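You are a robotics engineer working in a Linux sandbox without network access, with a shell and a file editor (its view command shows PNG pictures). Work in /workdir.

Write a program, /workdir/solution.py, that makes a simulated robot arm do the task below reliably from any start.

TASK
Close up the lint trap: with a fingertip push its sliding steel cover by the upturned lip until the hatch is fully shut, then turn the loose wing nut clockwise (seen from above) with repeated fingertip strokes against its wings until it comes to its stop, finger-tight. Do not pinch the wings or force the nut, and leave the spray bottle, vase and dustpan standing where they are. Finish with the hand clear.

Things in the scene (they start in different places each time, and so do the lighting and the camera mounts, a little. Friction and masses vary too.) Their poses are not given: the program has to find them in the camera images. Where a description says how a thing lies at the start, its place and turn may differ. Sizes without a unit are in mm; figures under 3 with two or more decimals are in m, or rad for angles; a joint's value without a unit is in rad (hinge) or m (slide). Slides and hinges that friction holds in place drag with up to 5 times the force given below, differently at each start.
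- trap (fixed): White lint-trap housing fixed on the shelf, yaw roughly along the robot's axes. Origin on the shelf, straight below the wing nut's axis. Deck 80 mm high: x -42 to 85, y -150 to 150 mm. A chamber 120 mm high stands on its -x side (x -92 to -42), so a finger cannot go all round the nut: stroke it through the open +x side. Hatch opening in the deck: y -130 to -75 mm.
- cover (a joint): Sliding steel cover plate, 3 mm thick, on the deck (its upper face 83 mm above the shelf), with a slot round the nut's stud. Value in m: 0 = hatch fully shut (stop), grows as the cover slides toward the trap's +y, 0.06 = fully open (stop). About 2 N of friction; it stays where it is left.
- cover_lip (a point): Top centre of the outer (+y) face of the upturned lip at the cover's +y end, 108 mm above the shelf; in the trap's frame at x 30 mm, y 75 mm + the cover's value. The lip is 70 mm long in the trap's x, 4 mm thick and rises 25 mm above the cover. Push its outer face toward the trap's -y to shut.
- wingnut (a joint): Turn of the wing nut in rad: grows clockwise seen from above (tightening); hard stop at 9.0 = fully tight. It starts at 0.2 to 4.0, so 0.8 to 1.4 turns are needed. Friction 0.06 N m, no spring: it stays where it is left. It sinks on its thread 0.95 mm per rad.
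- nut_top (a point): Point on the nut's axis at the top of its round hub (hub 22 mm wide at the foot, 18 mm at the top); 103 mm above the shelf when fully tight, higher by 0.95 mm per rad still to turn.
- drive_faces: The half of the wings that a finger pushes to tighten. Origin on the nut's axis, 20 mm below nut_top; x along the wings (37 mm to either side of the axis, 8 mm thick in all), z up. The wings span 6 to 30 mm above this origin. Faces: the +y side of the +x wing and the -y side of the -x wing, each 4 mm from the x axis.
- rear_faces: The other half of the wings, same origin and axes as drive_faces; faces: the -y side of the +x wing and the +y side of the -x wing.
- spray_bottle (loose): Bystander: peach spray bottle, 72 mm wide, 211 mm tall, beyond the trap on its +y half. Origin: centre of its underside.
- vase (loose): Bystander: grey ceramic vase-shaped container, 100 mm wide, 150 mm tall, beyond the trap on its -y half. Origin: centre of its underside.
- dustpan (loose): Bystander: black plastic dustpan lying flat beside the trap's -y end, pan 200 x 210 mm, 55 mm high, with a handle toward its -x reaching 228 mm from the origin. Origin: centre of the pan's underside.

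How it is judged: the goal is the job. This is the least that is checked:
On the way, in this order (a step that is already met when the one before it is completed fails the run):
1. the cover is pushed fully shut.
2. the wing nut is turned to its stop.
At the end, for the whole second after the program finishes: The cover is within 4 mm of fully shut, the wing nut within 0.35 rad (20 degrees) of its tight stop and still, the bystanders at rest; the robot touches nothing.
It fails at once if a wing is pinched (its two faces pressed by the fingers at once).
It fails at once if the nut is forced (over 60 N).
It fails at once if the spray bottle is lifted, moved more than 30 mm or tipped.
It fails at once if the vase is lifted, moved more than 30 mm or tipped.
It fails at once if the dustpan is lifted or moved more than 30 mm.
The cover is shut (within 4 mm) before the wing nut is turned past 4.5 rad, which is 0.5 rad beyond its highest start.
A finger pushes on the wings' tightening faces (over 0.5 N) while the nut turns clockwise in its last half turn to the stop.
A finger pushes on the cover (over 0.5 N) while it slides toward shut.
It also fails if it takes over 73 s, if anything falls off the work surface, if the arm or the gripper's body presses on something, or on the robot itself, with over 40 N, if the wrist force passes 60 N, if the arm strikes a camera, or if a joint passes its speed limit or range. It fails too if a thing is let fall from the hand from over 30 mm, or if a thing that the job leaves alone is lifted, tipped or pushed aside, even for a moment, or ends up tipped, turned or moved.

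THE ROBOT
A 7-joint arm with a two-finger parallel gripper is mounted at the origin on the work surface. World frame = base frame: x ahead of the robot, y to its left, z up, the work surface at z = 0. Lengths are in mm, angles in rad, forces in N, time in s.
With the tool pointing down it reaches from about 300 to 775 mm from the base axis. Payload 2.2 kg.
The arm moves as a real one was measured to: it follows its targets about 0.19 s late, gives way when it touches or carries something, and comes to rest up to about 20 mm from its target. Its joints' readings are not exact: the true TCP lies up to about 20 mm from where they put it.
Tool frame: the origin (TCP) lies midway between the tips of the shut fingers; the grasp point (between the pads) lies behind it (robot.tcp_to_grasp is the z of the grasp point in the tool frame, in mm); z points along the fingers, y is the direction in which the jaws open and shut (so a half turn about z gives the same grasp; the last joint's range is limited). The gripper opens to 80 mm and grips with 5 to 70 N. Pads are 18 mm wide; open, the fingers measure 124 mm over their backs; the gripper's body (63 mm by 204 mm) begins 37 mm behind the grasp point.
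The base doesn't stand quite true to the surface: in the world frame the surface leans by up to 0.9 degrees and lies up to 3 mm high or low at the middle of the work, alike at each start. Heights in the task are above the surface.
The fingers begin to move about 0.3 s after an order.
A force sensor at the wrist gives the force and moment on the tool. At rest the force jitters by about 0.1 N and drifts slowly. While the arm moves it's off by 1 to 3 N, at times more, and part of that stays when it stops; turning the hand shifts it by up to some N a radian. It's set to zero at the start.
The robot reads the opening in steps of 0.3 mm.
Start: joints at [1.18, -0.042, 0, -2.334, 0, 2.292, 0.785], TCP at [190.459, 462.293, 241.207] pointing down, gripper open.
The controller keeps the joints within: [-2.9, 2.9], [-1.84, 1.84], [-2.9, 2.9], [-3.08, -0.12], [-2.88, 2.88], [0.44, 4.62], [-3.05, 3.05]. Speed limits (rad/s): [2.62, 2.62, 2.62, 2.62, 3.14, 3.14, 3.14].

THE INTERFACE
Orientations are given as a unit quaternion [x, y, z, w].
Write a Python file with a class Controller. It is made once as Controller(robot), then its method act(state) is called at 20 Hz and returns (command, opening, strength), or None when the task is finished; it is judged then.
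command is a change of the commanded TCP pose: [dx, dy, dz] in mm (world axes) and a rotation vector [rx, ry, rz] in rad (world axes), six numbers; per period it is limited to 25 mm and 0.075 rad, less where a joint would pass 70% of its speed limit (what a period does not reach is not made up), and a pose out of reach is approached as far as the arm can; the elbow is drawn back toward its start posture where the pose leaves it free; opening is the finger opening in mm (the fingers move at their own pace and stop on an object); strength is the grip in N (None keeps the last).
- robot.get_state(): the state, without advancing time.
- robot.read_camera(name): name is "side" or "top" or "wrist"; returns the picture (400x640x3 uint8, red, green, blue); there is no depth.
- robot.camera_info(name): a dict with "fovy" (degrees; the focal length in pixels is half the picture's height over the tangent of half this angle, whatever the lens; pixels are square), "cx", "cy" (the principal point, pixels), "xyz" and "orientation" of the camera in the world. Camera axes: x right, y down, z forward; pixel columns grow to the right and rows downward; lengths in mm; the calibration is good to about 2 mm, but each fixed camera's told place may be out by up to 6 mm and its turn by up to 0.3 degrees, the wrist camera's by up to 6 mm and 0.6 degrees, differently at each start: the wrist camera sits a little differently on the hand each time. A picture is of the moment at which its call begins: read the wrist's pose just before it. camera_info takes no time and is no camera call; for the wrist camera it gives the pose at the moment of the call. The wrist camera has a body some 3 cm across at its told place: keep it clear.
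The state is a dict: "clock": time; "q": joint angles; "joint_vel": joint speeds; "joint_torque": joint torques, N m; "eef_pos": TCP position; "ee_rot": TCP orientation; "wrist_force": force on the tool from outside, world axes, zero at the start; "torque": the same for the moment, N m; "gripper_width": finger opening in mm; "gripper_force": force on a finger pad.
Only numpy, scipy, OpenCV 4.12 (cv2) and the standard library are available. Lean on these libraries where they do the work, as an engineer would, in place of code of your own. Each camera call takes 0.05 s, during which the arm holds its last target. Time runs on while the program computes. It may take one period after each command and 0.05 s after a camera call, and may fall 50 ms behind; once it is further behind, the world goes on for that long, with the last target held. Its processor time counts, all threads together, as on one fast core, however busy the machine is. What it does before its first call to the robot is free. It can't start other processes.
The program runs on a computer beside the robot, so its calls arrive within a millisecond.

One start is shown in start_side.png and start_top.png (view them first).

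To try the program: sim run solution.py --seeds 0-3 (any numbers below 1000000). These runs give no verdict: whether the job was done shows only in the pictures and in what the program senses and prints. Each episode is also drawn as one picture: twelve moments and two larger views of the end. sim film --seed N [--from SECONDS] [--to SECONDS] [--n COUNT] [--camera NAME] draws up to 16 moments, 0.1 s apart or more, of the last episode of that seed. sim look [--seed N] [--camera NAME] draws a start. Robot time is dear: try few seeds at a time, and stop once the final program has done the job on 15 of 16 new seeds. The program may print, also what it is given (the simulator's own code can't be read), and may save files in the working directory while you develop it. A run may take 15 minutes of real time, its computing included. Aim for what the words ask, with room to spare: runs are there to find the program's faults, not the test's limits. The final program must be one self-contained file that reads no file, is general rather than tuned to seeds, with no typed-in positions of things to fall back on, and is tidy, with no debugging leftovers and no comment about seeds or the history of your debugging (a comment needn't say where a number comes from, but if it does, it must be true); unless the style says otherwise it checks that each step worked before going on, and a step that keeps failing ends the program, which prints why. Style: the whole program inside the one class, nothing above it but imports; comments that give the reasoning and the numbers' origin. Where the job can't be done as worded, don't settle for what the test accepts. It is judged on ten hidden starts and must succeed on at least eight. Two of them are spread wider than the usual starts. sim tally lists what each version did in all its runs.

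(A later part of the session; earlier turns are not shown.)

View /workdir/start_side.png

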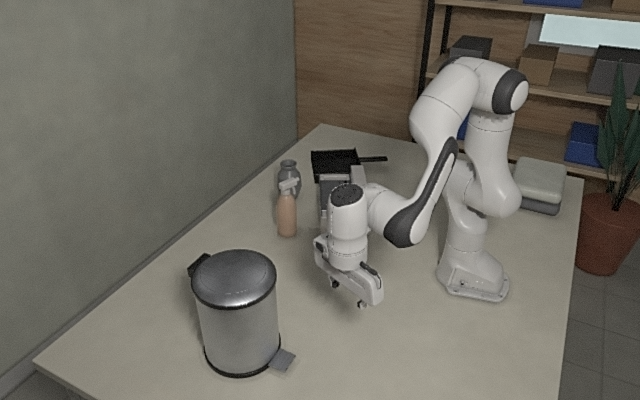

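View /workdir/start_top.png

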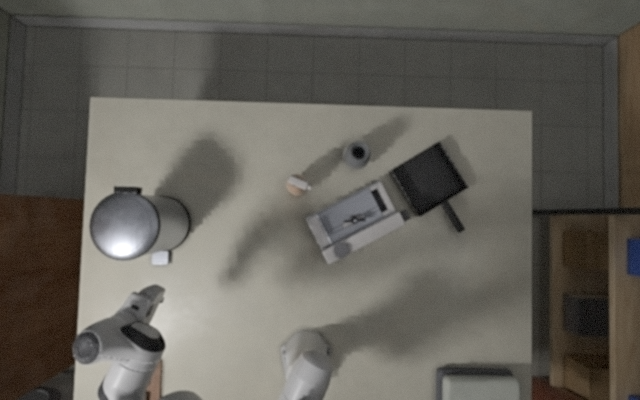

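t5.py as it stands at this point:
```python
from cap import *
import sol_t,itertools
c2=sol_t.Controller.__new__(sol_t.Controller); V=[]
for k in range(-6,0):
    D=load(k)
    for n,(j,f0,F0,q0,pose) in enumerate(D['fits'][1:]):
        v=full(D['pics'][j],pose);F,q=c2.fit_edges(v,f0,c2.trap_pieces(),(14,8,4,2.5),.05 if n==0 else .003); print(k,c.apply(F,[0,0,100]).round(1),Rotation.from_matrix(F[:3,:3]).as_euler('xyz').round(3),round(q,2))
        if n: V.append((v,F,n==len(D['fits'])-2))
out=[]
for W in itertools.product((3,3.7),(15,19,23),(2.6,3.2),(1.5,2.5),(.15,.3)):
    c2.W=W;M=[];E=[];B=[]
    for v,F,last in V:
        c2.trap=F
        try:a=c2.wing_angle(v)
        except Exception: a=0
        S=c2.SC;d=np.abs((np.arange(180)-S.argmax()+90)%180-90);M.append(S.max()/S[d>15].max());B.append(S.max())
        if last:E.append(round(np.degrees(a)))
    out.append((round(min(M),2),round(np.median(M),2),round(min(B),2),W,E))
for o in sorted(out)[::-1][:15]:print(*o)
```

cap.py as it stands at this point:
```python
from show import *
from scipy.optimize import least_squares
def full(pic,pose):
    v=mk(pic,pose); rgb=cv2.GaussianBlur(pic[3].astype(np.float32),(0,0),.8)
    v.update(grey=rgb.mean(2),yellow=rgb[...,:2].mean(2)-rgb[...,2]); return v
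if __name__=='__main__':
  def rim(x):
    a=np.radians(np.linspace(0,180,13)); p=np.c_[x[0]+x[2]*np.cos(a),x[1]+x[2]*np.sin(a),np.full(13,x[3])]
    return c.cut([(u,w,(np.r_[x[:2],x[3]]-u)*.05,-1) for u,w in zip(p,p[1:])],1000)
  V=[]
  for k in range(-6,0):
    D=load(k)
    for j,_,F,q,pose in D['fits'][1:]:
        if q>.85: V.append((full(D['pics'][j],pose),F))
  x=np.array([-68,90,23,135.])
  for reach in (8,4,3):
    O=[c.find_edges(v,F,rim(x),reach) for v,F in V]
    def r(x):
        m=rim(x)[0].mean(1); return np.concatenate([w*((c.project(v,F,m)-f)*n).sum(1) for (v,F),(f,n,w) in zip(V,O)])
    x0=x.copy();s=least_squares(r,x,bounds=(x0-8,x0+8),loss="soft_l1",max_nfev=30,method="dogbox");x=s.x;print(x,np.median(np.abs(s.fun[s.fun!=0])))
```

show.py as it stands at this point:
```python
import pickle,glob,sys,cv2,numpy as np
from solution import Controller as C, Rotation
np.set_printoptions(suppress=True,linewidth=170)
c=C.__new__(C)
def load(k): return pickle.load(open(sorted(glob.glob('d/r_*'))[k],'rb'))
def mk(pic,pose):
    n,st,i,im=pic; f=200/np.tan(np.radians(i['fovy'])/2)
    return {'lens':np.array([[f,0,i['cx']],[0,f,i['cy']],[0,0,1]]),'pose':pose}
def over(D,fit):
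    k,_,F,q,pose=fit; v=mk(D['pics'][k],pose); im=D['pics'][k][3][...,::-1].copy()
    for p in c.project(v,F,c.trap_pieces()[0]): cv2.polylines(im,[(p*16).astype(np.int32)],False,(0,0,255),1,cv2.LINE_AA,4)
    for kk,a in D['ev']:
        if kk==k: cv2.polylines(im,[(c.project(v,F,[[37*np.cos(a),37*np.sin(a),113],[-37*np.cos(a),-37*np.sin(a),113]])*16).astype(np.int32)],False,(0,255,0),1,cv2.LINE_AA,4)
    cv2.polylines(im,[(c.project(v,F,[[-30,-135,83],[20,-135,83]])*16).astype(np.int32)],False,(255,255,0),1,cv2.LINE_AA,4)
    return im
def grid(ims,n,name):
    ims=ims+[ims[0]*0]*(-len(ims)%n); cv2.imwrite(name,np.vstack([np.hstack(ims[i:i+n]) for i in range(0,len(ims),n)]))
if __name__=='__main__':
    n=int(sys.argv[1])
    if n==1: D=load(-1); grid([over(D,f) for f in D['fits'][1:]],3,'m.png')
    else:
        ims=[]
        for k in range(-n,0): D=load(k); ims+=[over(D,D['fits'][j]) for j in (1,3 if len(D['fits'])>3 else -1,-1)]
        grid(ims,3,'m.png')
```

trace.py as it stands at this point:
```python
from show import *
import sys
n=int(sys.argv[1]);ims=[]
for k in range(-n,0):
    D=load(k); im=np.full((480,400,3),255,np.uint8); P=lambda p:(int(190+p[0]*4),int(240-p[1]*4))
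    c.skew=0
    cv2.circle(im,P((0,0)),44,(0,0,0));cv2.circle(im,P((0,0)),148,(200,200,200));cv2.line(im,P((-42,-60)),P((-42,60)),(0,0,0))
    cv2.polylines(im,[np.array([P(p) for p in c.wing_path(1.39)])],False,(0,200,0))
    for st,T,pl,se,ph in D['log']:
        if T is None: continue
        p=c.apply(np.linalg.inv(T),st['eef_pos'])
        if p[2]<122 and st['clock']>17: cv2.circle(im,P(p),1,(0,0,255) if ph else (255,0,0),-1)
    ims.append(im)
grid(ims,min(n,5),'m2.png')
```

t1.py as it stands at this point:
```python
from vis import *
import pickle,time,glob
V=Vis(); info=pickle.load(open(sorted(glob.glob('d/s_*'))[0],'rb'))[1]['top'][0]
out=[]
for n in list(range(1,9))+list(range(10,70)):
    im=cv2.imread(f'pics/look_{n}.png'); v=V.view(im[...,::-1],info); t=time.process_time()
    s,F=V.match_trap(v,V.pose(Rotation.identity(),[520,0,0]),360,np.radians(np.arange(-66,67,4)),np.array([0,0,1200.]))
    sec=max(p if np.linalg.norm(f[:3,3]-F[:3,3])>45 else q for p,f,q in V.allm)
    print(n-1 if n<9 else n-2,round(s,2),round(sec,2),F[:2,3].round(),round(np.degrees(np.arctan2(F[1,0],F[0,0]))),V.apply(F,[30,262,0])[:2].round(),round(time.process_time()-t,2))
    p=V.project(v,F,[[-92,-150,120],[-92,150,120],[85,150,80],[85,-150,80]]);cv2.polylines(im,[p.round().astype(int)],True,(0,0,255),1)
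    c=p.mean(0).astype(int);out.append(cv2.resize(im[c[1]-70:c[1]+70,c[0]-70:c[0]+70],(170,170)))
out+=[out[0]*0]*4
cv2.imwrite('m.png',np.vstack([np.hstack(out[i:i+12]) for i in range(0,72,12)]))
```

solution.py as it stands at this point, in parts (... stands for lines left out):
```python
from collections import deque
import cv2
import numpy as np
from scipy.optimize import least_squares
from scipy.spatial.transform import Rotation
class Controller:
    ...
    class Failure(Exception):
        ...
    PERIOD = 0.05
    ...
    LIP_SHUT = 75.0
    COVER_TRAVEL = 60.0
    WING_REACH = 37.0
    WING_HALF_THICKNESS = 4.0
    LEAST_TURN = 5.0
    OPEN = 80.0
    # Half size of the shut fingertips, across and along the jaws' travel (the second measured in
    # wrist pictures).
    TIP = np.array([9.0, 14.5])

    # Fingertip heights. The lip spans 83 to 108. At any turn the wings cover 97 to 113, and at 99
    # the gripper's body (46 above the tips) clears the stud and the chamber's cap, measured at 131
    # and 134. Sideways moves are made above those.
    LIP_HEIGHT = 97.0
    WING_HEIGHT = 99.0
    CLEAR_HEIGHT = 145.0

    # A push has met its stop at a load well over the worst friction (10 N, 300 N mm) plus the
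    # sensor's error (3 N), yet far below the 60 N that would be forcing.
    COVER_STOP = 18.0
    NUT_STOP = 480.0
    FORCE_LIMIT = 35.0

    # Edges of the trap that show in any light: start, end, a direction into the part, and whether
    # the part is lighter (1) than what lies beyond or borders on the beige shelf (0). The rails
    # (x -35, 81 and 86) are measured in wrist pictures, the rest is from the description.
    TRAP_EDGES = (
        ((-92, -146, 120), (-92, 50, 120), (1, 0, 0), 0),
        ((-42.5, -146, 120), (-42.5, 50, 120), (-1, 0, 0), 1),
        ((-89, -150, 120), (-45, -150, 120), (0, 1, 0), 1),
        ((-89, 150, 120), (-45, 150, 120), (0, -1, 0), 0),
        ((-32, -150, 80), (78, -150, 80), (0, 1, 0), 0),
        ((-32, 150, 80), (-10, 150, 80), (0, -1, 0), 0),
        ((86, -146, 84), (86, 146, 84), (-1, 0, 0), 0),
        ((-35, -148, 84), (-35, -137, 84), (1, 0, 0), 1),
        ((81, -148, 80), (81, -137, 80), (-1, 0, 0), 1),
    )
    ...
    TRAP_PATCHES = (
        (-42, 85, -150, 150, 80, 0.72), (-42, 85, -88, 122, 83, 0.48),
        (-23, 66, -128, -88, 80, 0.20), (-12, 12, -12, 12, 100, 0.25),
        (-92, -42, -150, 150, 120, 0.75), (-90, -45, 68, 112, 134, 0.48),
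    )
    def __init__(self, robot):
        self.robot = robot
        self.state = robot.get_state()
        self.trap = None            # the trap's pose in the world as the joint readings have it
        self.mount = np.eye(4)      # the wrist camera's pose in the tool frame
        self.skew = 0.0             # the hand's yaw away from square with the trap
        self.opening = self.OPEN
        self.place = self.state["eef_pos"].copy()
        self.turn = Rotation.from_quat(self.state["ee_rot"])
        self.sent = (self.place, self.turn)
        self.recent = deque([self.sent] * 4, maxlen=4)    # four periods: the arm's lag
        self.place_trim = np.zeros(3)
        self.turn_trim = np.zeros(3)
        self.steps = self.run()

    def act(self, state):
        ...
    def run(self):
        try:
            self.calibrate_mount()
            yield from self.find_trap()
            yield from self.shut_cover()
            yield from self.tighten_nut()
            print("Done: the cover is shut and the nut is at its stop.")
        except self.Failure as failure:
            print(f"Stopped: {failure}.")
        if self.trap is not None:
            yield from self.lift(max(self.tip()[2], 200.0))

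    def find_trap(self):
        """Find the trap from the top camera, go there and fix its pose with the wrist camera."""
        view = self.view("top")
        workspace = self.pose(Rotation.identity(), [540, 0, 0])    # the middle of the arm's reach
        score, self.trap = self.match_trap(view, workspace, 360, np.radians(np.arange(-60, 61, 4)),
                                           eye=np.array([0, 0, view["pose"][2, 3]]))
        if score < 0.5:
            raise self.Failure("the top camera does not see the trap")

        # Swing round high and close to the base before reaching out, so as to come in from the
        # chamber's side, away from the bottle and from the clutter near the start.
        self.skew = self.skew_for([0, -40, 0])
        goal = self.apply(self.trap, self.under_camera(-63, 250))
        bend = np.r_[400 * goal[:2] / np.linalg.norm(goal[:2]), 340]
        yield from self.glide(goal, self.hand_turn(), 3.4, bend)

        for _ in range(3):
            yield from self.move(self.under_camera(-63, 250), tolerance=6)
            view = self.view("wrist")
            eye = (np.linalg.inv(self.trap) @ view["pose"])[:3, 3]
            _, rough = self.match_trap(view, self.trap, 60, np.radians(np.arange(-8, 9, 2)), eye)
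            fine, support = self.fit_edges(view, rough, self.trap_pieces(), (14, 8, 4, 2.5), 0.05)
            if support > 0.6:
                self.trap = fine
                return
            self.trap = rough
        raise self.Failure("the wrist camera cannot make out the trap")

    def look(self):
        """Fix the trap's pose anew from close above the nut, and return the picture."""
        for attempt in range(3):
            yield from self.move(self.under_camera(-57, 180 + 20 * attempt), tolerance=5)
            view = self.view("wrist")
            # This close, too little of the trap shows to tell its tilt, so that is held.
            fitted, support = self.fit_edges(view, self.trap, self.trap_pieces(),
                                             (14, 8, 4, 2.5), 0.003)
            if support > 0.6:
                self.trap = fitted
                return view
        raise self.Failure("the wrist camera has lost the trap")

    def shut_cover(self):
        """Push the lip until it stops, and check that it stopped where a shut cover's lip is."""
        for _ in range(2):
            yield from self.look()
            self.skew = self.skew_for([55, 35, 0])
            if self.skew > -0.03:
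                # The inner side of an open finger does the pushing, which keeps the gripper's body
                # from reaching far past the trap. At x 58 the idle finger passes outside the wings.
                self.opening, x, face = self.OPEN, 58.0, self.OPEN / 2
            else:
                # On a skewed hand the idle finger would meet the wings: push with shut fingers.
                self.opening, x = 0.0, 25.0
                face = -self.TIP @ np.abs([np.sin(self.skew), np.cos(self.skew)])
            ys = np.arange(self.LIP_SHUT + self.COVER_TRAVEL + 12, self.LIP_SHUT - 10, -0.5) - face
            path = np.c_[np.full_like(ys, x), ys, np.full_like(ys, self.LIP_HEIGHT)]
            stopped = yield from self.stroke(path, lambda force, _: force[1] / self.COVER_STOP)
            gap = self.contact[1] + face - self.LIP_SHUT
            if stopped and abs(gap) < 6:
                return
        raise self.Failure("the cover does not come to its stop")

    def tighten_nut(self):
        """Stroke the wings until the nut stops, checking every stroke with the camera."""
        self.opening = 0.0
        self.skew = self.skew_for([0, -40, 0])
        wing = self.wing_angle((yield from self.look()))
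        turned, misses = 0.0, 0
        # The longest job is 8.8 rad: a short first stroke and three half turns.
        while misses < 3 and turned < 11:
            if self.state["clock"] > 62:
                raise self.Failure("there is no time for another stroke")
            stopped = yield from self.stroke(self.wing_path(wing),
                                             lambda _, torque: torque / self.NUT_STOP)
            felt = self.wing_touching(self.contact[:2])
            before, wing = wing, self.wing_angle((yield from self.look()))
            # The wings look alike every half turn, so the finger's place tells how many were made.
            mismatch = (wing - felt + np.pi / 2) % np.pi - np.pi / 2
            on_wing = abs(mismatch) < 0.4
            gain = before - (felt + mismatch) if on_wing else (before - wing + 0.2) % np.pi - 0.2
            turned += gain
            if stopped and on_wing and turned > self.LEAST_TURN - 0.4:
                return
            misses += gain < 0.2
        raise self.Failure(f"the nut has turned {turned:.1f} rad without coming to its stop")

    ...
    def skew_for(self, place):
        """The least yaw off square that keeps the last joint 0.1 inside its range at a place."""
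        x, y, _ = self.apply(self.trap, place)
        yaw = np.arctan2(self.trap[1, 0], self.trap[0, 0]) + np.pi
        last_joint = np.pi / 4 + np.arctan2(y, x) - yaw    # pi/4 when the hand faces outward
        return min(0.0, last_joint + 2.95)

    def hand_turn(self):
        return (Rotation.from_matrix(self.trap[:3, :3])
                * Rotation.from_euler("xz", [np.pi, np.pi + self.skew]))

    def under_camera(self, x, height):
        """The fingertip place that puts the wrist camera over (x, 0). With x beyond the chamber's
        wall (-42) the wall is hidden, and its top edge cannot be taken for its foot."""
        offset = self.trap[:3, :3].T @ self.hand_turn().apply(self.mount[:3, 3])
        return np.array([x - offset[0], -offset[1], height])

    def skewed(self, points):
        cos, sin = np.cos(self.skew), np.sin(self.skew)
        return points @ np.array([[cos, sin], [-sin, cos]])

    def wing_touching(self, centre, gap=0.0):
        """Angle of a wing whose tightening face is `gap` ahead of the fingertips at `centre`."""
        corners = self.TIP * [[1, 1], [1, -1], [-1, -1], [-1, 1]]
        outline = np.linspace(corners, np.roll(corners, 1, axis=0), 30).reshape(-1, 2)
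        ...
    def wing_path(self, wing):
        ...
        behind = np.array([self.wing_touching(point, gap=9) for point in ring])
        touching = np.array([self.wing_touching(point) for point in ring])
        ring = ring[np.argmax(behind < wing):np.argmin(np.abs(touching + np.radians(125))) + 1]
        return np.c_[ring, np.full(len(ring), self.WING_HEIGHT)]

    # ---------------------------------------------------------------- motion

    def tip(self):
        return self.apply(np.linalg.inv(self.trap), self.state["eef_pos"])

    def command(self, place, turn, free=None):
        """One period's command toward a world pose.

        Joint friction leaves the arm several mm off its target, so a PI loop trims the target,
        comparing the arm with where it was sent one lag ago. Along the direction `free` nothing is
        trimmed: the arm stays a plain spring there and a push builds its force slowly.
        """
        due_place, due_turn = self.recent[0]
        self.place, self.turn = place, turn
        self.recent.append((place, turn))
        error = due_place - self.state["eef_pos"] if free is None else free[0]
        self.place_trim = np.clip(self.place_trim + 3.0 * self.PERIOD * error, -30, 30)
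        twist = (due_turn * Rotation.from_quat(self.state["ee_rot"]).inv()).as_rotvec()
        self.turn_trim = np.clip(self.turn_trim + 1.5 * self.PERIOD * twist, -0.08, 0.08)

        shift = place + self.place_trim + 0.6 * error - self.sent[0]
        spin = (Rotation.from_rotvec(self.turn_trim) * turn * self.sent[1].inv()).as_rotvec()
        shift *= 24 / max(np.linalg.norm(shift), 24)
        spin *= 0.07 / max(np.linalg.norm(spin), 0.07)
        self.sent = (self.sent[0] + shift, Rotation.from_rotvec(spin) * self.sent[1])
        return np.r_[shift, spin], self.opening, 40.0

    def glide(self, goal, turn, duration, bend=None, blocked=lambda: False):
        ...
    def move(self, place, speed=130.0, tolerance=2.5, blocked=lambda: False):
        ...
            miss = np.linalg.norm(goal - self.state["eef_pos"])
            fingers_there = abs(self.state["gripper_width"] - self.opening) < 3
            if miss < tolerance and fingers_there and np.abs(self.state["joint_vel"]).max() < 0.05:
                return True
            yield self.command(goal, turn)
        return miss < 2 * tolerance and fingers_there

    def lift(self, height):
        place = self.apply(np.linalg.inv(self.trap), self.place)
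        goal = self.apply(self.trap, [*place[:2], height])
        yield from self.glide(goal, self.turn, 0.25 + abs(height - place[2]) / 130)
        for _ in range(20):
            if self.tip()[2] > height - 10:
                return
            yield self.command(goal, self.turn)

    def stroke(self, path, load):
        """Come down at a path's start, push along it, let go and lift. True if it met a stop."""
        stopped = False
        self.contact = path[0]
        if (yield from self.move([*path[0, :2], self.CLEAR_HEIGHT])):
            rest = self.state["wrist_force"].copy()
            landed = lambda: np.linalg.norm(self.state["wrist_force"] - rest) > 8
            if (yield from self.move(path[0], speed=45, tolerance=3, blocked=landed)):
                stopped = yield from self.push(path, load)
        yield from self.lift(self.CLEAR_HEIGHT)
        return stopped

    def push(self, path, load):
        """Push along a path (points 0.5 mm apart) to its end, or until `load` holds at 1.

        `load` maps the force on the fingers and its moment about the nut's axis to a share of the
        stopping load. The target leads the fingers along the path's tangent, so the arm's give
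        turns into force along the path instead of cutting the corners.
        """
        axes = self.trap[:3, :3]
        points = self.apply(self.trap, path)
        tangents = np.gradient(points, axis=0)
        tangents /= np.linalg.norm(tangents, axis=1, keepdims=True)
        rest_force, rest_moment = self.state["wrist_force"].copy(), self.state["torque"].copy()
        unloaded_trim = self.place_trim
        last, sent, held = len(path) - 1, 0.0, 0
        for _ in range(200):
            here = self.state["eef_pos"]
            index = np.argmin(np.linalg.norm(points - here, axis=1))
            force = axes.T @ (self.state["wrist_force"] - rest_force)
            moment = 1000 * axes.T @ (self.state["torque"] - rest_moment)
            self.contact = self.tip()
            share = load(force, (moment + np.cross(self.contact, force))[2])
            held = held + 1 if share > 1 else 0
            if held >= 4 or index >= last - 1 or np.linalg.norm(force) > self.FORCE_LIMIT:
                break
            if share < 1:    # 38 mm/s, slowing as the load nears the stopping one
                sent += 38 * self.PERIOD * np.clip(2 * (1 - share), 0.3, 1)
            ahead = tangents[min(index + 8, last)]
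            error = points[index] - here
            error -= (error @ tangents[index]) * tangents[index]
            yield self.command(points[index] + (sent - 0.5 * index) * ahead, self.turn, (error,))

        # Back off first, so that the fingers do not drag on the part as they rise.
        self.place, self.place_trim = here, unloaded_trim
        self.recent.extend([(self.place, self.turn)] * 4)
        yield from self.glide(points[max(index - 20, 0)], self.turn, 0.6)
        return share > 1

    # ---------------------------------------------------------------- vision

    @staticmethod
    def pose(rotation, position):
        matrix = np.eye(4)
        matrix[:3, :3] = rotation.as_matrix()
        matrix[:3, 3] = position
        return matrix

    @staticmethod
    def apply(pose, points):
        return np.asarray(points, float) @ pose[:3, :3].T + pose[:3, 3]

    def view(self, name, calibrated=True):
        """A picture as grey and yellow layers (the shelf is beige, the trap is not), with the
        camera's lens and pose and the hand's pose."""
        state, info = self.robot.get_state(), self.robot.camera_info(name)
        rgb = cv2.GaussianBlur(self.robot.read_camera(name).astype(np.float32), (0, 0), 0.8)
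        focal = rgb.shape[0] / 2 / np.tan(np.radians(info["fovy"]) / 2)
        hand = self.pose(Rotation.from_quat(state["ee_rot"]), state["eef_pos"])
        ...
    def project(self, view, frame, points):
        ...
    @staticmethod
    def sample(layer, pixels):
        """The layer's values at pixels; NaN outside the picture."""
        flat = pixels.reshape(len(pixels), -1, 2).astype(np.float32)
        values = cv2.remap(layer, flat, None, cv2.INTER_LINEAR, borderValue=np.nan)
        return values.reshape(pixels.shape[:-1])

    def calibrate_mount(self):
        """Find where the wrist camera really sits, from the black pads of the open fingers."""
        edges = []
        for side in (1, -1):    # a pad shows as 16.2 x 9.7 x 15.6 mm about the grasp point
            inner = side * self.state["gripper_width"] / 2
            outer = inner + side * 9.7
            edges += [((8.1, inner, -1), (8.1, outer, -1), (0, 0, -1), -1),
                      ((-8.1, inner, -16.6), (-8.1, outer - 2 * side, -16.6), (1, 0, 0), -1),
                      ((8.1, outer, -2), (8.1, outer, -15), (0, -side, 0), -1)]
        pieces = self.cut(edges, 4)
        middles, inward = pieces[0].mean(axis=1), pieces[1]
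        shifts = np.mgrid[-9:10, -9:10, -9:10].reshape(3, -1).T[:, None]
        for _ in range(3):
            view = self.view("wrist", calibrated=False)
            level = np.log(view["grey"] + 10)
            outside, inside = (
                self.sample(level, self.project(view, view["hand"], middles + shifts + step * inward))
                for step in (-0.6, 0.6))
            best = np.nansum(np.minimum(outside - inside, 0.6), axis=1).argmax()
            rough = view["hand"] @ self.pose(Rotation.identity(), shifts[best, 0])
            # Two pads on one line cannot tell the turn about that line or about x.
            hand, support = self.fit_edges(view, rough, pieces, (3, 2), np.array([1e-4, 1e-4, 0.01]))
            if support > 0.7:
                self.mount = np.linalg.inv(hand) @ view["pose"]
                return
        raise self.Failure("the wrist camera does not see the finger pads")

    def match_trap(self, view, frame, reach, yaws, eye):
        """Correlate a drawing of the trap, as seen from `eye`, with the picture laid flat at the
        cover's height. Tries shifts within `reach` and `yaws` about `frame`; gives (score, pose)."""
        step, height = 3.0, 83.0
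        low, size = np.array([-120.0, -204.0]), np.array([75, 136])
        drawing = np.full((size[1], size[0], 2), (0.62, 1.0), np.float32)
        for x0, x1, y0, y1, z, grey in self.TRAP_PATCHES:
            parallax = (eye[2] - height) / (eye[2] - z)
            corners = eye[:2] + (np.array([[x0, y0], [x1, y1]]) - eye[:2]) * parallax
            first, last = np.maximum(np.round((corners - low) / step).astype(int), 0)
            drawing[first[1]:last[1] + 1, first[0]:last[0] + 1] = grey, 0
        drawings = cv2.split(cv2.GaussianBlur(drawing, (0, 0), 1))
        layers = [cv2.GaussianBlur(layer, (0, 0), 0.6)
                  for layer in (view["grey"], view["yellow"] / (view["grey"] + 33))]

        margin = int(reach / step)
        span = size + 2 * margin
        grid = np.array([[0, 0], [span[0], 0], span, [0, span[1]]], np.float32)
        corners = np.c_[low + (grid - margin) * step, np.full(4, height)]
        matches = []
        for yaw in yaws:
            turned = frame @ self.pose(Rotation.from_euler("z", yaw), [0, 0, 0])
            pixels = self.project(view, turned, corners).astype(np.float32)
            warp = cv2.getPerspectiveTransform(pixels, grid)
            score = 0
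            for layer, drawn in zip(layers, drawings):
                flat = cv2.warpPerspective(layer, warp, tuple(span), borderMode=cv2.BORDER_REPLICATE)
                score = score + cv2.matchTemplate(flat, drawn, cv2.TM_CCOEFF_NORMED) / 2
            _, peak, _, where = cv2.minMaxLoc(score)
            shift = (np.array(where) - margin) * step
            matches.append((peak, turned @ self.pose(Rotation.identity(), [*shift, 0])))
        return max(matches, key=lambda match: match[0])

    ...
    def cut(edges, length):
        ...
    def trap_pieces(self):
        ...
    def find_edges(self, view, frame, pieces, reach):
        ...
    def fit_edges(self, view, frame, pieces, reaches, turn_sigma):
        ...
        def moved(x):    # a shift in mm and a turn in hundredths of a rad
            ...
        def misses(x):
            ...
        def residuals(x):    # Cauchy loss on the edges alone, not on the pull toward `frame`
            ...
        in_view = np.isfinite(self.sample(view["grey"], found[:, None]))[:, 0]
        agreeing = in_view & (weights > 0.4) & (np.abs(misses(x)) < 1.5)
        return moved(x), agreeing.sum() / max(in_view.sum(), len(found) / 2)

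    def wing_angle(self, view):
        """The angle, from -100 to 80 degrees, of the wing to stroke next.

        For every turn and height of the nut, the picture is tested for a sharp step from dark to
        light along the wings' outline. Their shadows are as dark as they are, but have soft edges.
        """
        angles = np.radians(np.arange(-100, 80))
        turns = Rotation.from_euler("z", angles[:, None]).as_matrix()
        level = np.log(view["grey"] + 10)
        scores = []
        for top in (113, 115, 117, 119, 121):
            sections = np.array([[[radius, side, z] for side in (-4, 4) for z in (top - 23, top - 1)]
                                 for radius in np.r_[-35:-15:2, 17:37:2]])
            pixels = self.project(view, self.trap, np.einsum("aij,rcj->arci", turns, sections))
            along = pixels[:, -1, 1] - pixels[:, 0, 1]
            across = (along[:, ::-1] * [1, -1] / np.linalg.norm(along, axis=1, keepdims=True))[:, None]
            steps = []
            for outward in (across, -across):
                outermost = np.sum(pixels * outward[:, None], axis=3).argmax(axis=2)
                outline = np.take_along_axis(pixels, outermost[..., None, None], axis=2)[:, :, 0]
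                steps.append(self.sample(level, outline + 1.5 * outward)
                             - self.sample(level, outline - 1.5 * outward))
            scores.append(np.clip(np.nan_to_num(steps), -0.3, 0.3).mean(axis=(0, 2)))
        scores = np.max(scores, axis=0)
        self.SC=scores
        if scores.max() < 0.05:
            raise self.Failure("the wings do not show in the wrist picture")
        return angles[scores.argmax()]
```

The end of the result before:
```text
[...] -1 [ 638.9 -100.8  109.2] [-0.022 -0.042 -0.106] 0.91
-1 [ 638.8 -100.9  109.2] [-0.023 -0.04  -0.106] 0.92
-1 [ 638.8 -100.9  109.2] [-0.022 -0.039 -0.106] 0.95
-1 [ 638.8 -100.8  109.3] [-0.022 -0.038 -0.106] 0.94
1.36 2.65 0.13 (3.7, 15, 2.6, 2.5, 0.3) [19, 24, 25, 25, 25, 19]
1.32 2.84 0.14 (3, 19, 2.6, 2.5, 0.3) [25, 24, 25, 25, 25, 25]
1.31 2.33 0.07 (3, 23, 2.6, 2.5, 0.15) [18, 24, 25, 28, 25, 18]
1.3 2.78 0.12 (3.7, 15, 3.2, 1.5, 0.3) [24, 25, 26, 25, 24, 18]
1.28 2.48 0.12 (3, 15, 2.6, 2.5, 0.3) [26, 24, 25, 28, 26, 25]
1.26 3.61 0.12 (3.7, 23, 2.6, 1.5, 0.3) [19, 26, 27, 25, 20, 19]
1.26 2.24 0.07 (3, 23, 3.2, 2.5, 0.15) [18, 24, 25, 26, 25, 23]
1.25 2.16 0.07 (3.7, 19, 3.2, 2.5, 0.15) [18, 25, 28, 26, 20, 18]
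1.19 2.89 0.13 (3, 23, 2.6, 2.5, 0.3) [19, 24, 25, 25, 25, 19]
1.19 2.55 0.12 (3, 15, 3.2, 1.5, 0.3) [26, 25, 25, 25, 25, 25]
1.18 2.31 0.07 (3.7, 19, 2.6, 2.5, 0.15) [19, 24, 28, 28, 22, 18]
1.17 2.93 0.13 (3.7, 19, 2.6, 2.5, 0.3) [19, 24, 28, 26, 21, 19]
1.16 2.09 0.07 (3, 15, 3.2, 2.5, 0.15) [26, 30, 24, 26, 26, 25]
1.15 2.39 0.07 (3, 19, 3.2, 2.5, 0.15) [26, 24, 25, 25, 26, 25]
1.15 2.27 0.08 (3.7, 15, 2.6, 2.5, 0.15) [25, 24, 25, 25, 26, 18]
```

```bash
cd /workdir; python3 - <<'E'
s=open('sol_t.py').read()
def rep(a,b):
    global s
    assert s.count(a)==1,a
    s=s.replace(a,b)
rep("for sg in (-1, 1) for side,z in ((sg*self.W[0],top - self.W[1]), (sg*self.W[2],top - 1))]","for side in (-2.8, 2.8) for z in (top - 19, top - 1)]")
s=s.replace("self.W[3] * outward","self.W[1] * outward").replace("-self.W[4], self.W[4])","-0.3, 0.3)")
rep("            scores.append(np.clip(np.nan_to_num(steps), -0.3, 0.3).mean(axis=(0, 2)))\n","""            inside = np.nanmean(self.sample(level, pixels.mean(axis=2)), axis=1)
            scores.append(np.clip(np.nan_to_num(steps), -0.3, 0.3).mean(axis=(0, 2))
                          + self.W[0] * (np.median(inside) - inside))
""")
open('sol_t.py','w').write(s)
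E
sed -i 's/itertools.product(.*):/itertools.product((0,.15,.3,.5),(2,2.5,3)):/; s/d>15/d>20/; s/; print(k,c.apply.*$//' t5.py; OMP_NUM_THREADS=1 timeout 900 python3 t5.py
cat > t6.py <<'E'
from cap import *
import re
src=open('sol_t.py').read().replace("return max(matches, key=lambda match: match[0])","return matches").replace("matches.append((peak,","s2=score.copy(); cv2.circle(s2,where,15,-1,-1); matches.append((peak,").replace("[*shift, 0])))","[*shift, 0]),s2.max()))")
info=pickle.load(open(sorted(glob.glob('d/s_*'))[0],'rb'))[1]['top'][0]
for hp in (0,5,9):
  s=src
  if hp: s=s.replace("cv2.matchTemplate(flat, drawn,",f"cv2.matchTemplate(flat-cv2.GaussianBlur(flat,(0,0),{hp}), drawn-cv2.GaussianBlur(drawn,(0,0),{hp},borderType=cv2.BORDER_REPLICATE),")
  g={};exec(s,g);c2=g['Controller'].__new__(g['Controller']);R=[]
  for n in list(range(1,9))+list(range(10,70)):
    v=full(('top',0,info,cv2.imread(f'pics/look_{n}.png')[...,::-1]),c.pose(Rotation.from_quat(info['orientation']),info['xyz']))
    M=c2.match_trap(v,c.pose(Rotation.identity(),[540,0,0]),360,np.radians(np.arange(-60,61,4)),np.array([0,0,1227.]));p,F,_=max(M,key=lambda m:m[0])
    R.append((p,max(a if np.linalg.norm(f[:3,3]-F[:3,3])>45 else q for a,f,q in M)))
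  R=np.array(R);print(hp,R.min(0).round(2),R.mean(0).round(2),R.max(0).round(2),np.sort(R[:,0]/R[:,1])[:5].round(2))
E
timeout 900 python3 t6.py
```

```text
1.89 3.63 0.18 (0.15, 2.5) [25, 24, 25, 25, 25, 25]
1.88 3.48 0.17 (0.15, 3) [25, 26, 25, 25, 26, 25]
1.76 3.48 0.26 (0.5, 2) [24, 24, 24, 25, 25, 24]
1.75 3.38 0.27 (0.5, 2.5) [24, 27, 25, 25, 25, 24]
1.74 3.62 0.21 (0.3, 3) [25, 27, 25, 25, 26, 25]
1.74 3.33 0.27 (0.5, 3) [25, 27, 25, 25, 26, 25]
1.7 3.64 0.18 (0.15, 2) [24, 24, 25, 25, 25, 24]
1.6 3.53 0.2 (0.3, 2.5) [25, 24, 25, 25, 25, 25]
1.5 3.79 0.2 (0.3, 2) [24, 24, 25, 25, 25, 24]
1.33 3.07 0.13 (0, 2.5) [26, 24, 25, 25, 25, 25]
1.31 3.02 0.12 (0, 2) [26, 24, 25, 28, 25, 25]
1.28 2.96 0.14 (0, 3) [26, 25, 25, 26, 26, 25]
0 [0.59 0.45] [0.76 0.5 ] [0.88 0.54] [1.22 1.22 1.28 1.35 1.36]
5 [0.43 0.22] [0.57 0.26] [0.7  0.32] [1.75 1.77 1.81 1.9  1.91]
9 [0.54 0.25] [0.67 0.29] [0.78 0.35] [1.89 1.91 1.96 1.98 2.  ]
```

```bash
cd /workdir; python3 - <<'E'
s=open('sol_t.py').read()
def rep(a,b):
    global s
    assert s.count(a)==1,a
    s=s.replace(a,b)
s=s.replace("self.W[1] * outward","2.5 * outward")
rep("self.W[0] *","0.2 *"); rep("        self.SC=scores\n",""); rep("scores.max() < 0.05","scores.max() < 0.08")
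rep("""        For every turn and height of the nut, the picture is tested for a sharp step from dark to
        light along the wings' outline. Their shadows are as dark as they are, but have soft edges.
""","""        Every turn and height of the nut is scored by the step from dark to light along the wings'
        outline, and a little by the darkness inside: their shadows are as dark as they are, but
        have soft edges. The wings' edges are rounded, so the outline is taken a little small.
""")
rep("""        drawings = cv2.split(cv2.GaussianBlur(drawing, (0, 0), 1))
""","""        drawings = [self.detail(layer) for layer in cv2.split(cv2.GaussianBlur(drawing, (0, 0), 1))]
""")
rep("cv2.matchTemplate(flat, drawn,","cv2.matchTemplate(self.detail(flat), drawn,")
rep("""    def calibrate_mount(self):""",'''    @staticmethod
    def detail(layer):
        """The layer less its broad shading, which depends on the light."""
        return layer - cv2.GaussianBlur(layer, (0, 0), 9, borderType=cv2.BORDER_REPLICATE)

    def calibrate_mount(self):''')
rep("        if score < 0.5:\n","        if score < 0.38:    # the trap scores over 0.5, the rest of the room up to 0.35\n")
s=s.replace("support > 0.6","support > 0.5")
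rep("LIP_HEIGHT = 97.0","LIP_HEIGHT = 98.0"); rep("WING_HEIGHT = 99.0","WING_HEIGHT = 100.0"); rep("and at 99\n","and at 100\n")
rep("""    # (x -35, 81 and 86) are measured in wrist pictures, the rest is from the description.
""","""    # (x -35, 81 and 86) are measured in wrist pictures, the rest is from the description. The
    # chamber's inner edge is bevelled and shifts with the light, so only short parts of it are used.
""")
rep("max(self.tip()[2], 200.0)","max(self.tip()[2], 220.0)")
rep('self.state["clock"] > 62:','self.state["clock"] > 60:    # a stroke takes some 10 of the 73 s')
rep("def command(self, place, turn, free=None):","def command(self, place, turn, error=None):")
rep("""        Joint friction leaves the arm several mm off its target, so a PI loop trims the target,
        comparing the arm with where it was sent one lag ago. Along the direction `free` nothing is
        trimmed: the arm stays a plain spring there and a push builds its force slowly.
""","""        Joint friction leaves the arm several mm off its target, so a PI loop trims the target. It
        compares the arm with where it was sent one lag ago, unless the caller gives the `error`.
""")
rep("""        error = due_place - self.state["eef_pos"] if free is None else free[0]
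""","""        if error is None:
            error = due_place - self.state["eef_pos"]
""")
rep("self.turn, (error,))","self.turn, error)")
rep("""        stopping load. The target leads the fingers along the path's tangent, so the arm's give
        turns into force along the path instead of cutting the corners.
""","""        stopping load. The target leads the fingers along the path's tangent and is trimmed only
        across it, so the arm's give (about 2 mm per N) builds force slowly and cuts no corners.
""")
rep("tangents[min(index + 8, last)]","tangents[min(index + 12, last)]    # aim 6 mm on, for the lag")
rep("        self.opening = self.OPEN\n","        self.opening = self.OPEN\n        self.contact = None         # where the fingertips were when the last push ended\n")
open('solution.py','w').write(s)
E
cat solution.py devtail.py | sed 's/last_joint + 2.95/last_joint + 2.55/' > dev_skew.py
cat >> dev_skew.py <<'E'
    def tighten_nut(s):
        yield from super().tighten_nut()
        yield from s.move([55,-70,145]); yield from s.move([55,-70,100],speed=45)
        f=s.state['wrist_force'][2]
        yield from s.move([55,-70,70],speed=10,blocked=lambda:s.state['wrist_force'][2]-f>3)
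        print('touch',s.tip().round(1),s.state['wrist_force'])
E
sim run dev_skew.py --seeds 1; python3 show.py 1; python3 trace.py 1
```

View /workdir/m.png

```text
seed 1: ran (53.71 s, 0.31 s of it while the program computed)
  peaks (forces smoothed over 0.04 s; joint_speed as a share of its limit): {'wrist_N': 21.63, 'joint_speed': 0.46}
  printed:
    match 0.65 [443.  79.] match 0.52 [465.  62.] 5.5 fit q=0.84 [458.1  65.7 104.5] [-0.033 -0.023  0.698]
    7.8 fit q=0.73 [455.6  67.8 105.9] [-0.034 -0.024  0.697]
    11.2-15.4 push stop=True end=[24.8 95.3 97.6] felt=74 Fmax=19.1 Fy med=8.2 T med/max=293/544 z=96-99 off=1.2 skew=-0.24 q7=-2.38
    17.7 fit q=0.78 [455.9  67.5 105.4] [-0.034 -0.025  0.696]
        wing 77
    21.4-26.3 push stop=False end=[ -7.2 -35.9  96.7] felt=-127 Fmax=6.6 Fy med=1.0 T med/max=63/119 z=96-101 off=4.4 skew=-0.43 q7=-2.52
    28.1 fit q=0.85 [456.8  67.9 104.8] [-0.034 -0.024  0.701]
        wing 45
    31.3-35.5 push stop=False end=[ -6.7 -37.5  96.7] felt=-124 Fmax=5.6 Fy med=1.6 T med/max=55/119 z=97-101 off=2.6 skew=-0.43 q7=-2.52
    37.4 fit q=0.82 [456.7  67.8 104.9] [-0.033 -0.025  0.702]
        wing 50
    40.9-44.3 push stop=True end=[18.2 32.6 98.5] felt=29 Fmax=21.9 Fy med=7.7 T med/max=383/506 z=98-101 off=1.5 skew=-0.43 q7=-2.34
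    46.1 fit q=0.79 [456.5  68.  104.6] [-0.033 -0.025  0.702]
        wing 24
    MOVE FAILED 51.0583 [ 55 -70  70] [ 55.  -70.1  84.5] [-2.6  0.6  4. ] 0.34099999999999997
    touch [ 55.  -70.1  84.5] [-2.56076265  0.61993235  3.98838564]
    Done: the cover is shut and the nut is at its stop.
seed 1 drawn, picture: /workdir/pics/film_10_1.png
1 run
```

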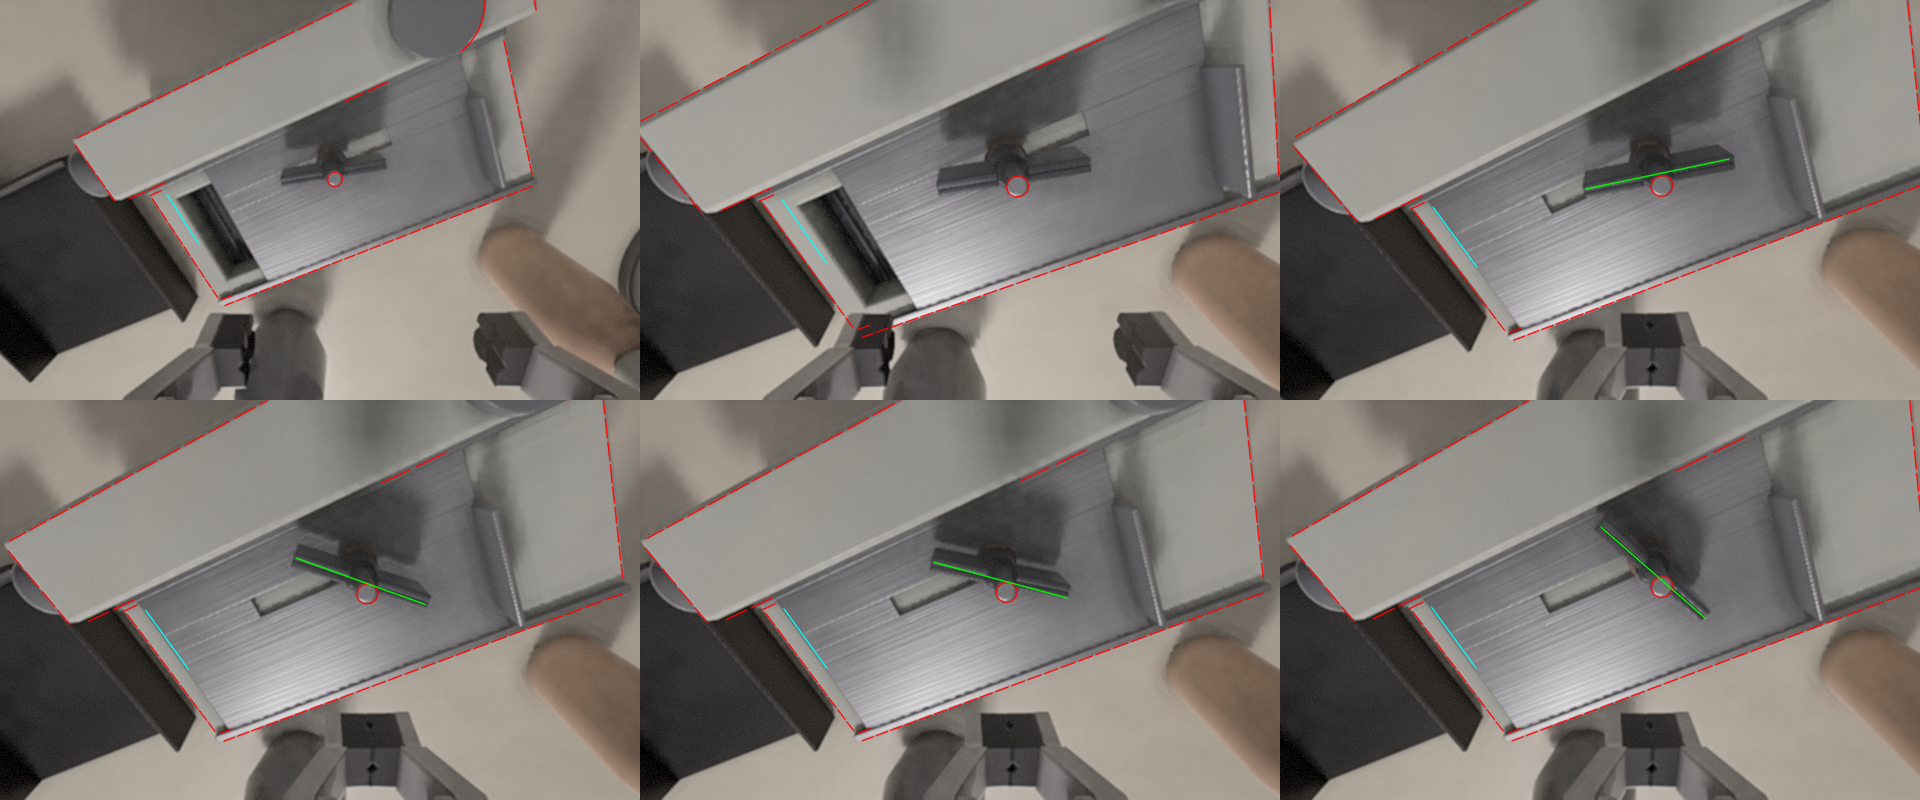

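```bash
cd /workdir; python3 - <<'E'
s=open('solution.py').read()
def rep(a,b):
    global s
    assert s.count(a)==1,a
    s=s.replace(a,b)
rep("""            if stopped and abs(gap) < 6:
""","""            if stopped and abs(gap) < 8:    # the pad's shape and the camera's error make some 4 mm
                print(f"The cover has stopped; the finger felt the lip {gap:+.1f} mm from shut.")
""")
rep("""            if stopped and on_wing and turned > self.LEAST_TURN - 0.4:
""","""            print(f"Stroke: {turned:.2f} rad turned so far, wings at {np.degrees(wing):.0f} degrees.")
            # The stop is the real one if it was a wing that held the finger, after a full job's turn.
            if stopped and on_wing and turned > self.LEAST_TURN - 0.4:
""")
rep("""        # The longest job is 8.8 rad: a short first stroke and three half turns.
        while misses < 3 and turned < 11:
""","""        while misses < 3 and turned < 11:    # the longest job is 8.8 rad
""")
rep("""            misses += gain < 0.2
""","""            if gain < 0.2:
                misses += 1
""")
rep("""            rest = self.state["wrist_force"].copy()
            landed = lambda: np.linalg.norm(self.state["wrist_force"] - rest) > 8
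""","""            rest = self.state["wrist_force"].copy()

            def landed():    # on top of something; 8 N is clear of the moving sensor's error
                return np.linalg.norm(self.state["wrist_force"] - rest) > 8

""")
rep("""    def lift(self, height):
""","""    def lift(self, height):
        \"\"\"Rise straight up to a height.\"\"\"
""")
rep("""    def hand_turn(self):
""","""    def hand_turn(self):
        \"\"\"The hand's working orientation: square to the deck, its camera toward the chamber.\"\"\"
""")
rep("""    def tip(self):
""","""    def tip(self):
        \"\"\"Where the fingertips are now.\"\"\"
""")
rep("""    def skewed(self, points):
""","""    def skewed(self, points):
        \"\"\"Points in the plane, turned by the hand's skew.\"\"\"
""")
rep("""        shift *= 24 /""","""        # Stay within one period's limits, so that `sent` remains the pose really commanded.
        shift *= 24 /""")
rep("""        self.place = self.state["eef_pos"].copy()
        self.turn = Rotation.from_quat(self.state["ee_rot"])
""","""        # The wanted world pose, the trimmed one last sent, and the trims between them.
        self.place = self.state["eef_pos"].copy()
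        self.turn = Rotation.from_quat(self.state["ee_rot"])
""")
rep("self.skew = self.skew_for([0, -40, 0])\n        goal","self.skew = self.skew_for(self.STROKE_END)\n        goal")
rep("self.skew_for([0, -40, 0])","self.skew_for(self.STROKE_END)")
rep("self.skew_for([55, 35, 0])","self.skew_for(self.PUSH_END)")
rep("""    # A push has met""","""    # About where the cover's push and a wing stroke end, and the last joint is nearest its limit.
    PUSH_END = (55, 35, 0)
    STROKE_END = (0, -40, 0)

    # A push has met""")
open('solution.py','w').write(s)
E
sed -n 1,215p solution.py; awk 'length>105' solution.py; sim run solution.py --seeds 1000-1003
```

```text
from collections import deque

import cv2
import numpy as np
from scipy.optimize import least_squares
from scipy.spatial.transform import Rotation


class Controller:
    """Shuts the lint trap's cover, then strokes its wing nut to the stop.

    The top camera finds the trap roughly. The wrist camera sees both the finger pads and the
    trap, so it places one against the other, free of the errors in its mount and in the joint
    readings. Both pushes end on the force sensor. The hand works with its camera over the
    chamber: there it looks straight at the nut and stays away from the tall bystanders.

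    Units are mm, rad, N and s. Places are in the trap's frame unless called otherwise.
    """

    class Failure(Exception):
        """A step that did not work; the text says why."""

    PERIOD = 0.05

    # From the task's description.
    LIP_SHUT = 75.0
    COVER_TRAVEL = 60.0
    WING_REACH = 37.0
    WING_HALF_THICKNESS = 4.0
    LEAST_TURN = 5.0
    OPEN = 80.0

    # Half size of the shut fingertips, across and along the jaws' travel (the second measured in
    # wrist pictures).
    TIP = np.array([9.0, 14.5])

    # Fingertip heights. The lip spans 83 to 108. At any turn the wings cover 97 to 113, and at 100
    # the gripper's body (46 above the tips) clears the stud and the chamber's cap, measured at 131
    # and 134. Sideways moves are made above those.
    LIP_HEIGHT = 98.0
    WING_HEIGHT = 100.0
    CLEAR_HEIGHT = 145.0

    # About where the cover's push and a wing stroke end, and the last joint is nearest its limit.
    PUSH_END = (55, 35, 0)
    STROKE_END = (0, -40, 0)

    # A push has met its stop at a load well over the worst friction (10 N, 300 N mm) plus the
    # sensor's error (3 N), yet far below the 60 N that would be forcing.
    COVER_STOP = 18.0
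    NUT_STOP = 480.0
    FORCE_LIMIT = 35.0

    # Edges of the trap that show in any light: start, end, a direction into the part, and whether
    # the part is lighter (1) than what lies beyond or borders on the beige shelf (0). The rails
    # (x -35, 81 and 86) are measured in wrist pictures, the rest is from the description. The
    # chamber's inner edge is bevelled and shifts with the light, so only short parts of it are used.
    TRAP_EDGES = (
        ((-92, -146, 120), (-92, 50, 120), (1, 0, 0), 0),
        ((-42.5, -140, 120), (-42.5, -110, 120), (-1, 0, 0), 1),
        ((-42.5, 25, 120), (-42.5, 55, 120), (-1, 0, 0), 1),
        ((-89, -150, 120), (-45, -150, 120), (0, 1, 0), 1),
        ((-89, 150, 120), (-45, 150, 120), (0, -1, 0), 0),
        ((-32, -150, 80), (78, -150, 80), (0, 1, 0), 0),
        ((-32, 150, 80), (78, 150, 80), (0, -1, 0), 0),
        ((86, -146, 84), (86, 146, 84), (-1, 0, 0), 0),
        ((-35, -148, 84), (-35, -137, 84), (1, 0, 0), 1),
        ((81, -148, 80), (81, -137, 80), (-1, 0, 0), 1),
    )

    # The trap seen from above, in painting order: x from, x to, y from, y to, height, grey level.
    # Deck, half-open cover, hatch, nut, chamber, cap.
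    TRAP_PATCHES = (
        (-42, 85, -150, 150, 80, 0.72), (-42, 85, -88, 122, 83, 0.48),
        (-23, 66, -128, -88, 80, 0.20), (-12, 12, -12, 12, 100, 0.25),
        (-92, -42, -150, 150, 120, 0.75), (-90, -45, 68, 112, 134, 0.48),
    )

    def __init__(self, robot):
        self.robot = robot
        self.state = robot.get_state()
        self.trap = None            # the trap's pose in the world as the joint readings have it
        self.mount = np.eye(4)      # the wrist camera's pose in the tool frame
        self.skew = 0.0             # the hand's yaw away from square with the trap
        self.opening = self.OPEN
        self.contact = None         # where the fingertips were when the last push ended
        # The wanted world pose, the trimmed one last sent, and the trims between them.
        self.place = self.state["eef_pos"].copy()
        self.turn = Rotation.from_quat(self.state["ee_rot"])
        self.sent = (self.place, self.turn)
        self.recent = deque([self.sent] * 4, maxlen=4)    # four periods: the arm's lag
        self.place_trim = np.zeros(3)
        self.turn_trim = np.zeros(3)
        self.steps = self.run()

    def act(self, state):
        self.state = state
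        return next(self.steps, None)

    # ---------------------------------------------------------------- the job

    def run(self):
        try:
            self.calibrate_mount()
            yield from self.find_trap()
            yield from self.shut_cover()
            yield from self.tighten_nut()
            print("Done: the cover is shut and the nut is at its stop.")
        except self.Failure as failure:
            print(f"Stopped: {failure}.")
        if self.trap is not None:
            yield from self.lift(max(self.tip()[2], 220.0))

    def find_trap(self):
        """Find the trap from the top camera, go there and fix its pose with the wrist camera."""
        view = self.view("top")
        workspace = self.pose(Rotation.identity(), [540, 0, 0])    # the middle of the arm's reach
        score, self.trap = self.match_trap(view, workspace, 360, np.radians(np.arange(-60, 61, 4)),
                                           eye=np.array([0, 0, view["pose"][2, 3]]))
        if score < 0.38:    # the trap scores over 0.5, the rest of the room up to 0.35
            raise self.Failure("the top camera does not see the trap")

        # Swing round high and close to the base before reaching out, so as to come in from the
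        # chamber's side, away from the bottle and from the clutter near the start.
        self.skew = self.skew_for(self.STROKE_END)
        goal = self.apply(self.trap, self.under_camera(-63, 250))
        bend = np.r_[400 * goal[:2] / np.linalg.norm(goal[:2]), 340]
        yield from self.glide(goal, self.hand_turn(), 3.4, bend)

        for _ in range(3):
            yield from self.move(self.under_camera(-63, 250), tolerance=6)
            view = self.view("wrist")
            eye = (np.linalg.inv(self.trap) @ view["pose"])[:3, 3]
            _, rough = self.match_trap(view, self.trap, 60, np.radians(np.arange(-8, 9, 2)), eye)
            fine, support = self.fit_edges(view, rough, self.trap_pieces(), (14, 8, 4, 2.5), 0.05)
            if support > 0.5:
                self.trap = fine
                return
            self.trap = rough
        raise self.Failure("the wrist camera cannot make out the trap")

    def look(self):
        """Fix the trap's pose anew from close above the nut, and return the picture."""
        for attempt in range(3):
            yield from self.move(self.under_camera(-57, 180 + 20 * attempt), tolerance=5)
            view = self.view("wrist")
            # This close, too little of the trap shows to tell its tilt, so that is held.
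            fitted, support = self.fit_edges(view, self.trap, self.trap_pieces(),
                                             (14, 8, 4, 2.5), 0.003)
            if support > 0.5:
                self.trap = fitted
                return view
        raise self.Failure("the wrist camera has lost the trap")

    def shut_cover(self):
        """Push the lip until it stops, and check that it stopped where a shut cover's lip is."""
        for _ in range(2):
            yield from self.look()
            self.skew = self.skew_for(self.PUSH_END)
            if self.skew > -0.03:
                # The inner side of an open finger does the pushing, which keeps the gripper's body
                # from reaching far past the trap. At x 58 the idle finger passes outside the wings.
                self.opening, x, face = self.OPEN, 58.0, self.OPEN / 2
            else:
                # On a skewed hand the idle finger would meet the wings: push with shut fingers.
                self.opening, x = 0.0, 25.0
                face = -self.TIP @ np.abs([np.sin(self.skew), np.cos(self.skew)])
            ys = np.arange(self.LIP_SHUT + self.COVER_TRAVEL + 12, self.LIP_SHUT - 10, -0.5) - face
            path = np.c_[np.full_like(ys, x), ys, np.full_like(ys, self.LIP_HEIGHT)]
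            stopped = yield from self.stroke(path, lambda force, _: force[1] / self.COVER_STOP)
            gap = self.contact[1] + face - self.LIP_SHUT
            if stopped and abs(gap) < 8:    # the pad's shape and the camera's error make some 4 mm
                print(f"The cover has stopped; the finger felt the lip {gap:+.1f} mm from shut.")
                return
        raise self.Failure("the cover does not come to its stop")

    def tighten_nut(self):
        """Stroke the wings until the nut stops, checking every stroke with the camera."""
        self.opening = 0.0
        self.skew = self.skew_for(self.STROKE_END)
        wing = self.wing_angle((yield from self.look()))
        turned, misses = 0.0, 0
        while misses < 3 and turned < 11:    # the longest job is 8.8 rad
            if self.state["clock"] > 60:    # a stroke takes some 10 of the 73 s
                raise self.Failure("there is no time for another stroke")
            stopped = yield from self.stroke(self.wing_path(wing),
                                             lambda _, torque: torque / self.NUT_STOP)
            felt = self.wing_touching(self.contact[:2])
            before, wing = wing, self.wing_angle((yield from self.look()))
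            # The wings look alike every half turn, so the finger's place tells how many were made.
            mismatch = (wing - felt + np.pi / 2) % np.pi - np.pi / 2
            on_wing = abs(mismatch) < 0.4
            gain = before - (felt + mismatch) if on_wing else (before - wing + 0.2) % np.pi - 0.2
            turned += gain
            print(f"Stroke: {turned:.2f} rad turned so far, wings at {np.degrees(wing):.0f} degrees.")
            # The stop is the real one if it was a wing that held the finger, after a full job's turn.
            if stopped and on_wing and turned > self.LEAST_TURN - 0.4:
                return
            if gain < 0.2:
                misses += 1
        raise self.Failure(f"the nut has turned {turned:.1f} rad without coming to its stop")

    # ---------------------------------------------------------------- stroke geometry

    def skew_for(self, place):
        """The least yaw off square that keeps the last joint 0.1 inside its range at a place."""
        x, y, _ = self.apply(self.trap, place)
        yaw = np.arctan2(self.trap[1, 0], self.trap[0, 0]) + np.pi
        last_joint = np.pi / 4 + np.arctan2(y, x) - yaw    # pi/4 when the hand faces outward
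        return min(0.0, last_joint + 2.95)

    def hand_turn(self):
        """The hand's working orientation: square to the deck, its camera toward the chamber."""
        return (Rotation.from_matrix(self.trap[:3, :3])
                * Rotation.from_euler("xz", [np.pi, np.pi + self.skew]))
seed 1000: ran (52.98 s, 0.38 s of it while the program computed)
  peaks (forces smoothed over 0.04 s; joint_speed as a share of its limit): {'wrist_N': 21.57, 'joint_speed': 0.38}
  printed:
    The cover has stopped; the finger felt the lip +0.9 mm from shut.
    Stroke: 1.31 rad turned so far, wings at 52 degrees.
    Stroke: 4.42 rad turned so far, wings at 54 degrees.
    Stroke: 7.50 rad turned so far, wings at 57 degrees.
    Stroke: 8.05 rad turned so far, wings at 26 degrees.
    Done: the cover is shut and the nut is at its stop.
seed 1001: ran (55.68 s, 0.33 s of it while the program computed)
  peaks (forces smoothed over 0.04 s; joint_speed as a share of its limit): {'wrist_N': 23.3, 'joint_speed': 0.52}
  printed:
    The cover has stopped; the finger felt the lip +1.2 mm from shut.
    Stroke: 1.24 rad turned so far, wings at 54 degrees.
    Stroke: 4.31 rad turned so far, wings at 58 degrees.
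    Stroke: 7.45 rad turned so far, wings at 58 degrees.
    Stroke: 8.03 rad turned so far, wings at 25 degrees.
    Done: the cover is shut and the nut is at its stop.
seed 1002: ran (46.04 s, 0.39 s of it while the program computed)
  peaks (forces smoothed over 0.04 s; joint_speed as a share of its limit): {'wrist_N': 21.53, 'joint_speed': 0.39}
  printed:
    The cover has stopped; the finger felt the lip +0.4 mm from shut.
    Stroke: 2.95 rad turned so far, wings at 64 degrees.
    Stroke: 6.07 rad turned so far, wings at 65 degrees.
    Stroke: 6.77 rad turned so far, wings at 25 degrees.
    Done: the cover is shut and the nut is at its stop.
seed 1003: ran (47.33 s, 0.28 s of it while the program computed)
  peaks (forces smoothed over 0.04 s; joint_speed as a share of its limit): {'wrist_N': 19.03, 'joint_speed': 0.53}
  printed:
    The cover has stopped; the finger felt the lip +1.9 mm from shut.
    Stroke: 2.60 rad turned so far, wings at 47 degrees.
    Stroke: 5.64 rad turned so far, wings at 53 degrees.
    Stroke: 6.13 rad turned so far, wings at 25 degrees.
    Done: the cover is shut and the nut is at its stop.
seed 1000 drawn, picture: /workdir/pics/film_14_1000.png
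seed 1001 drawn, picture: /workdir/pics/film_14_1001.png
seed 1002 drawn, picture: /workdir/pics/film_14_1002.png
seed 1003 drawn, picture: /workdir/pics/film_14_1003.png
4 run
```

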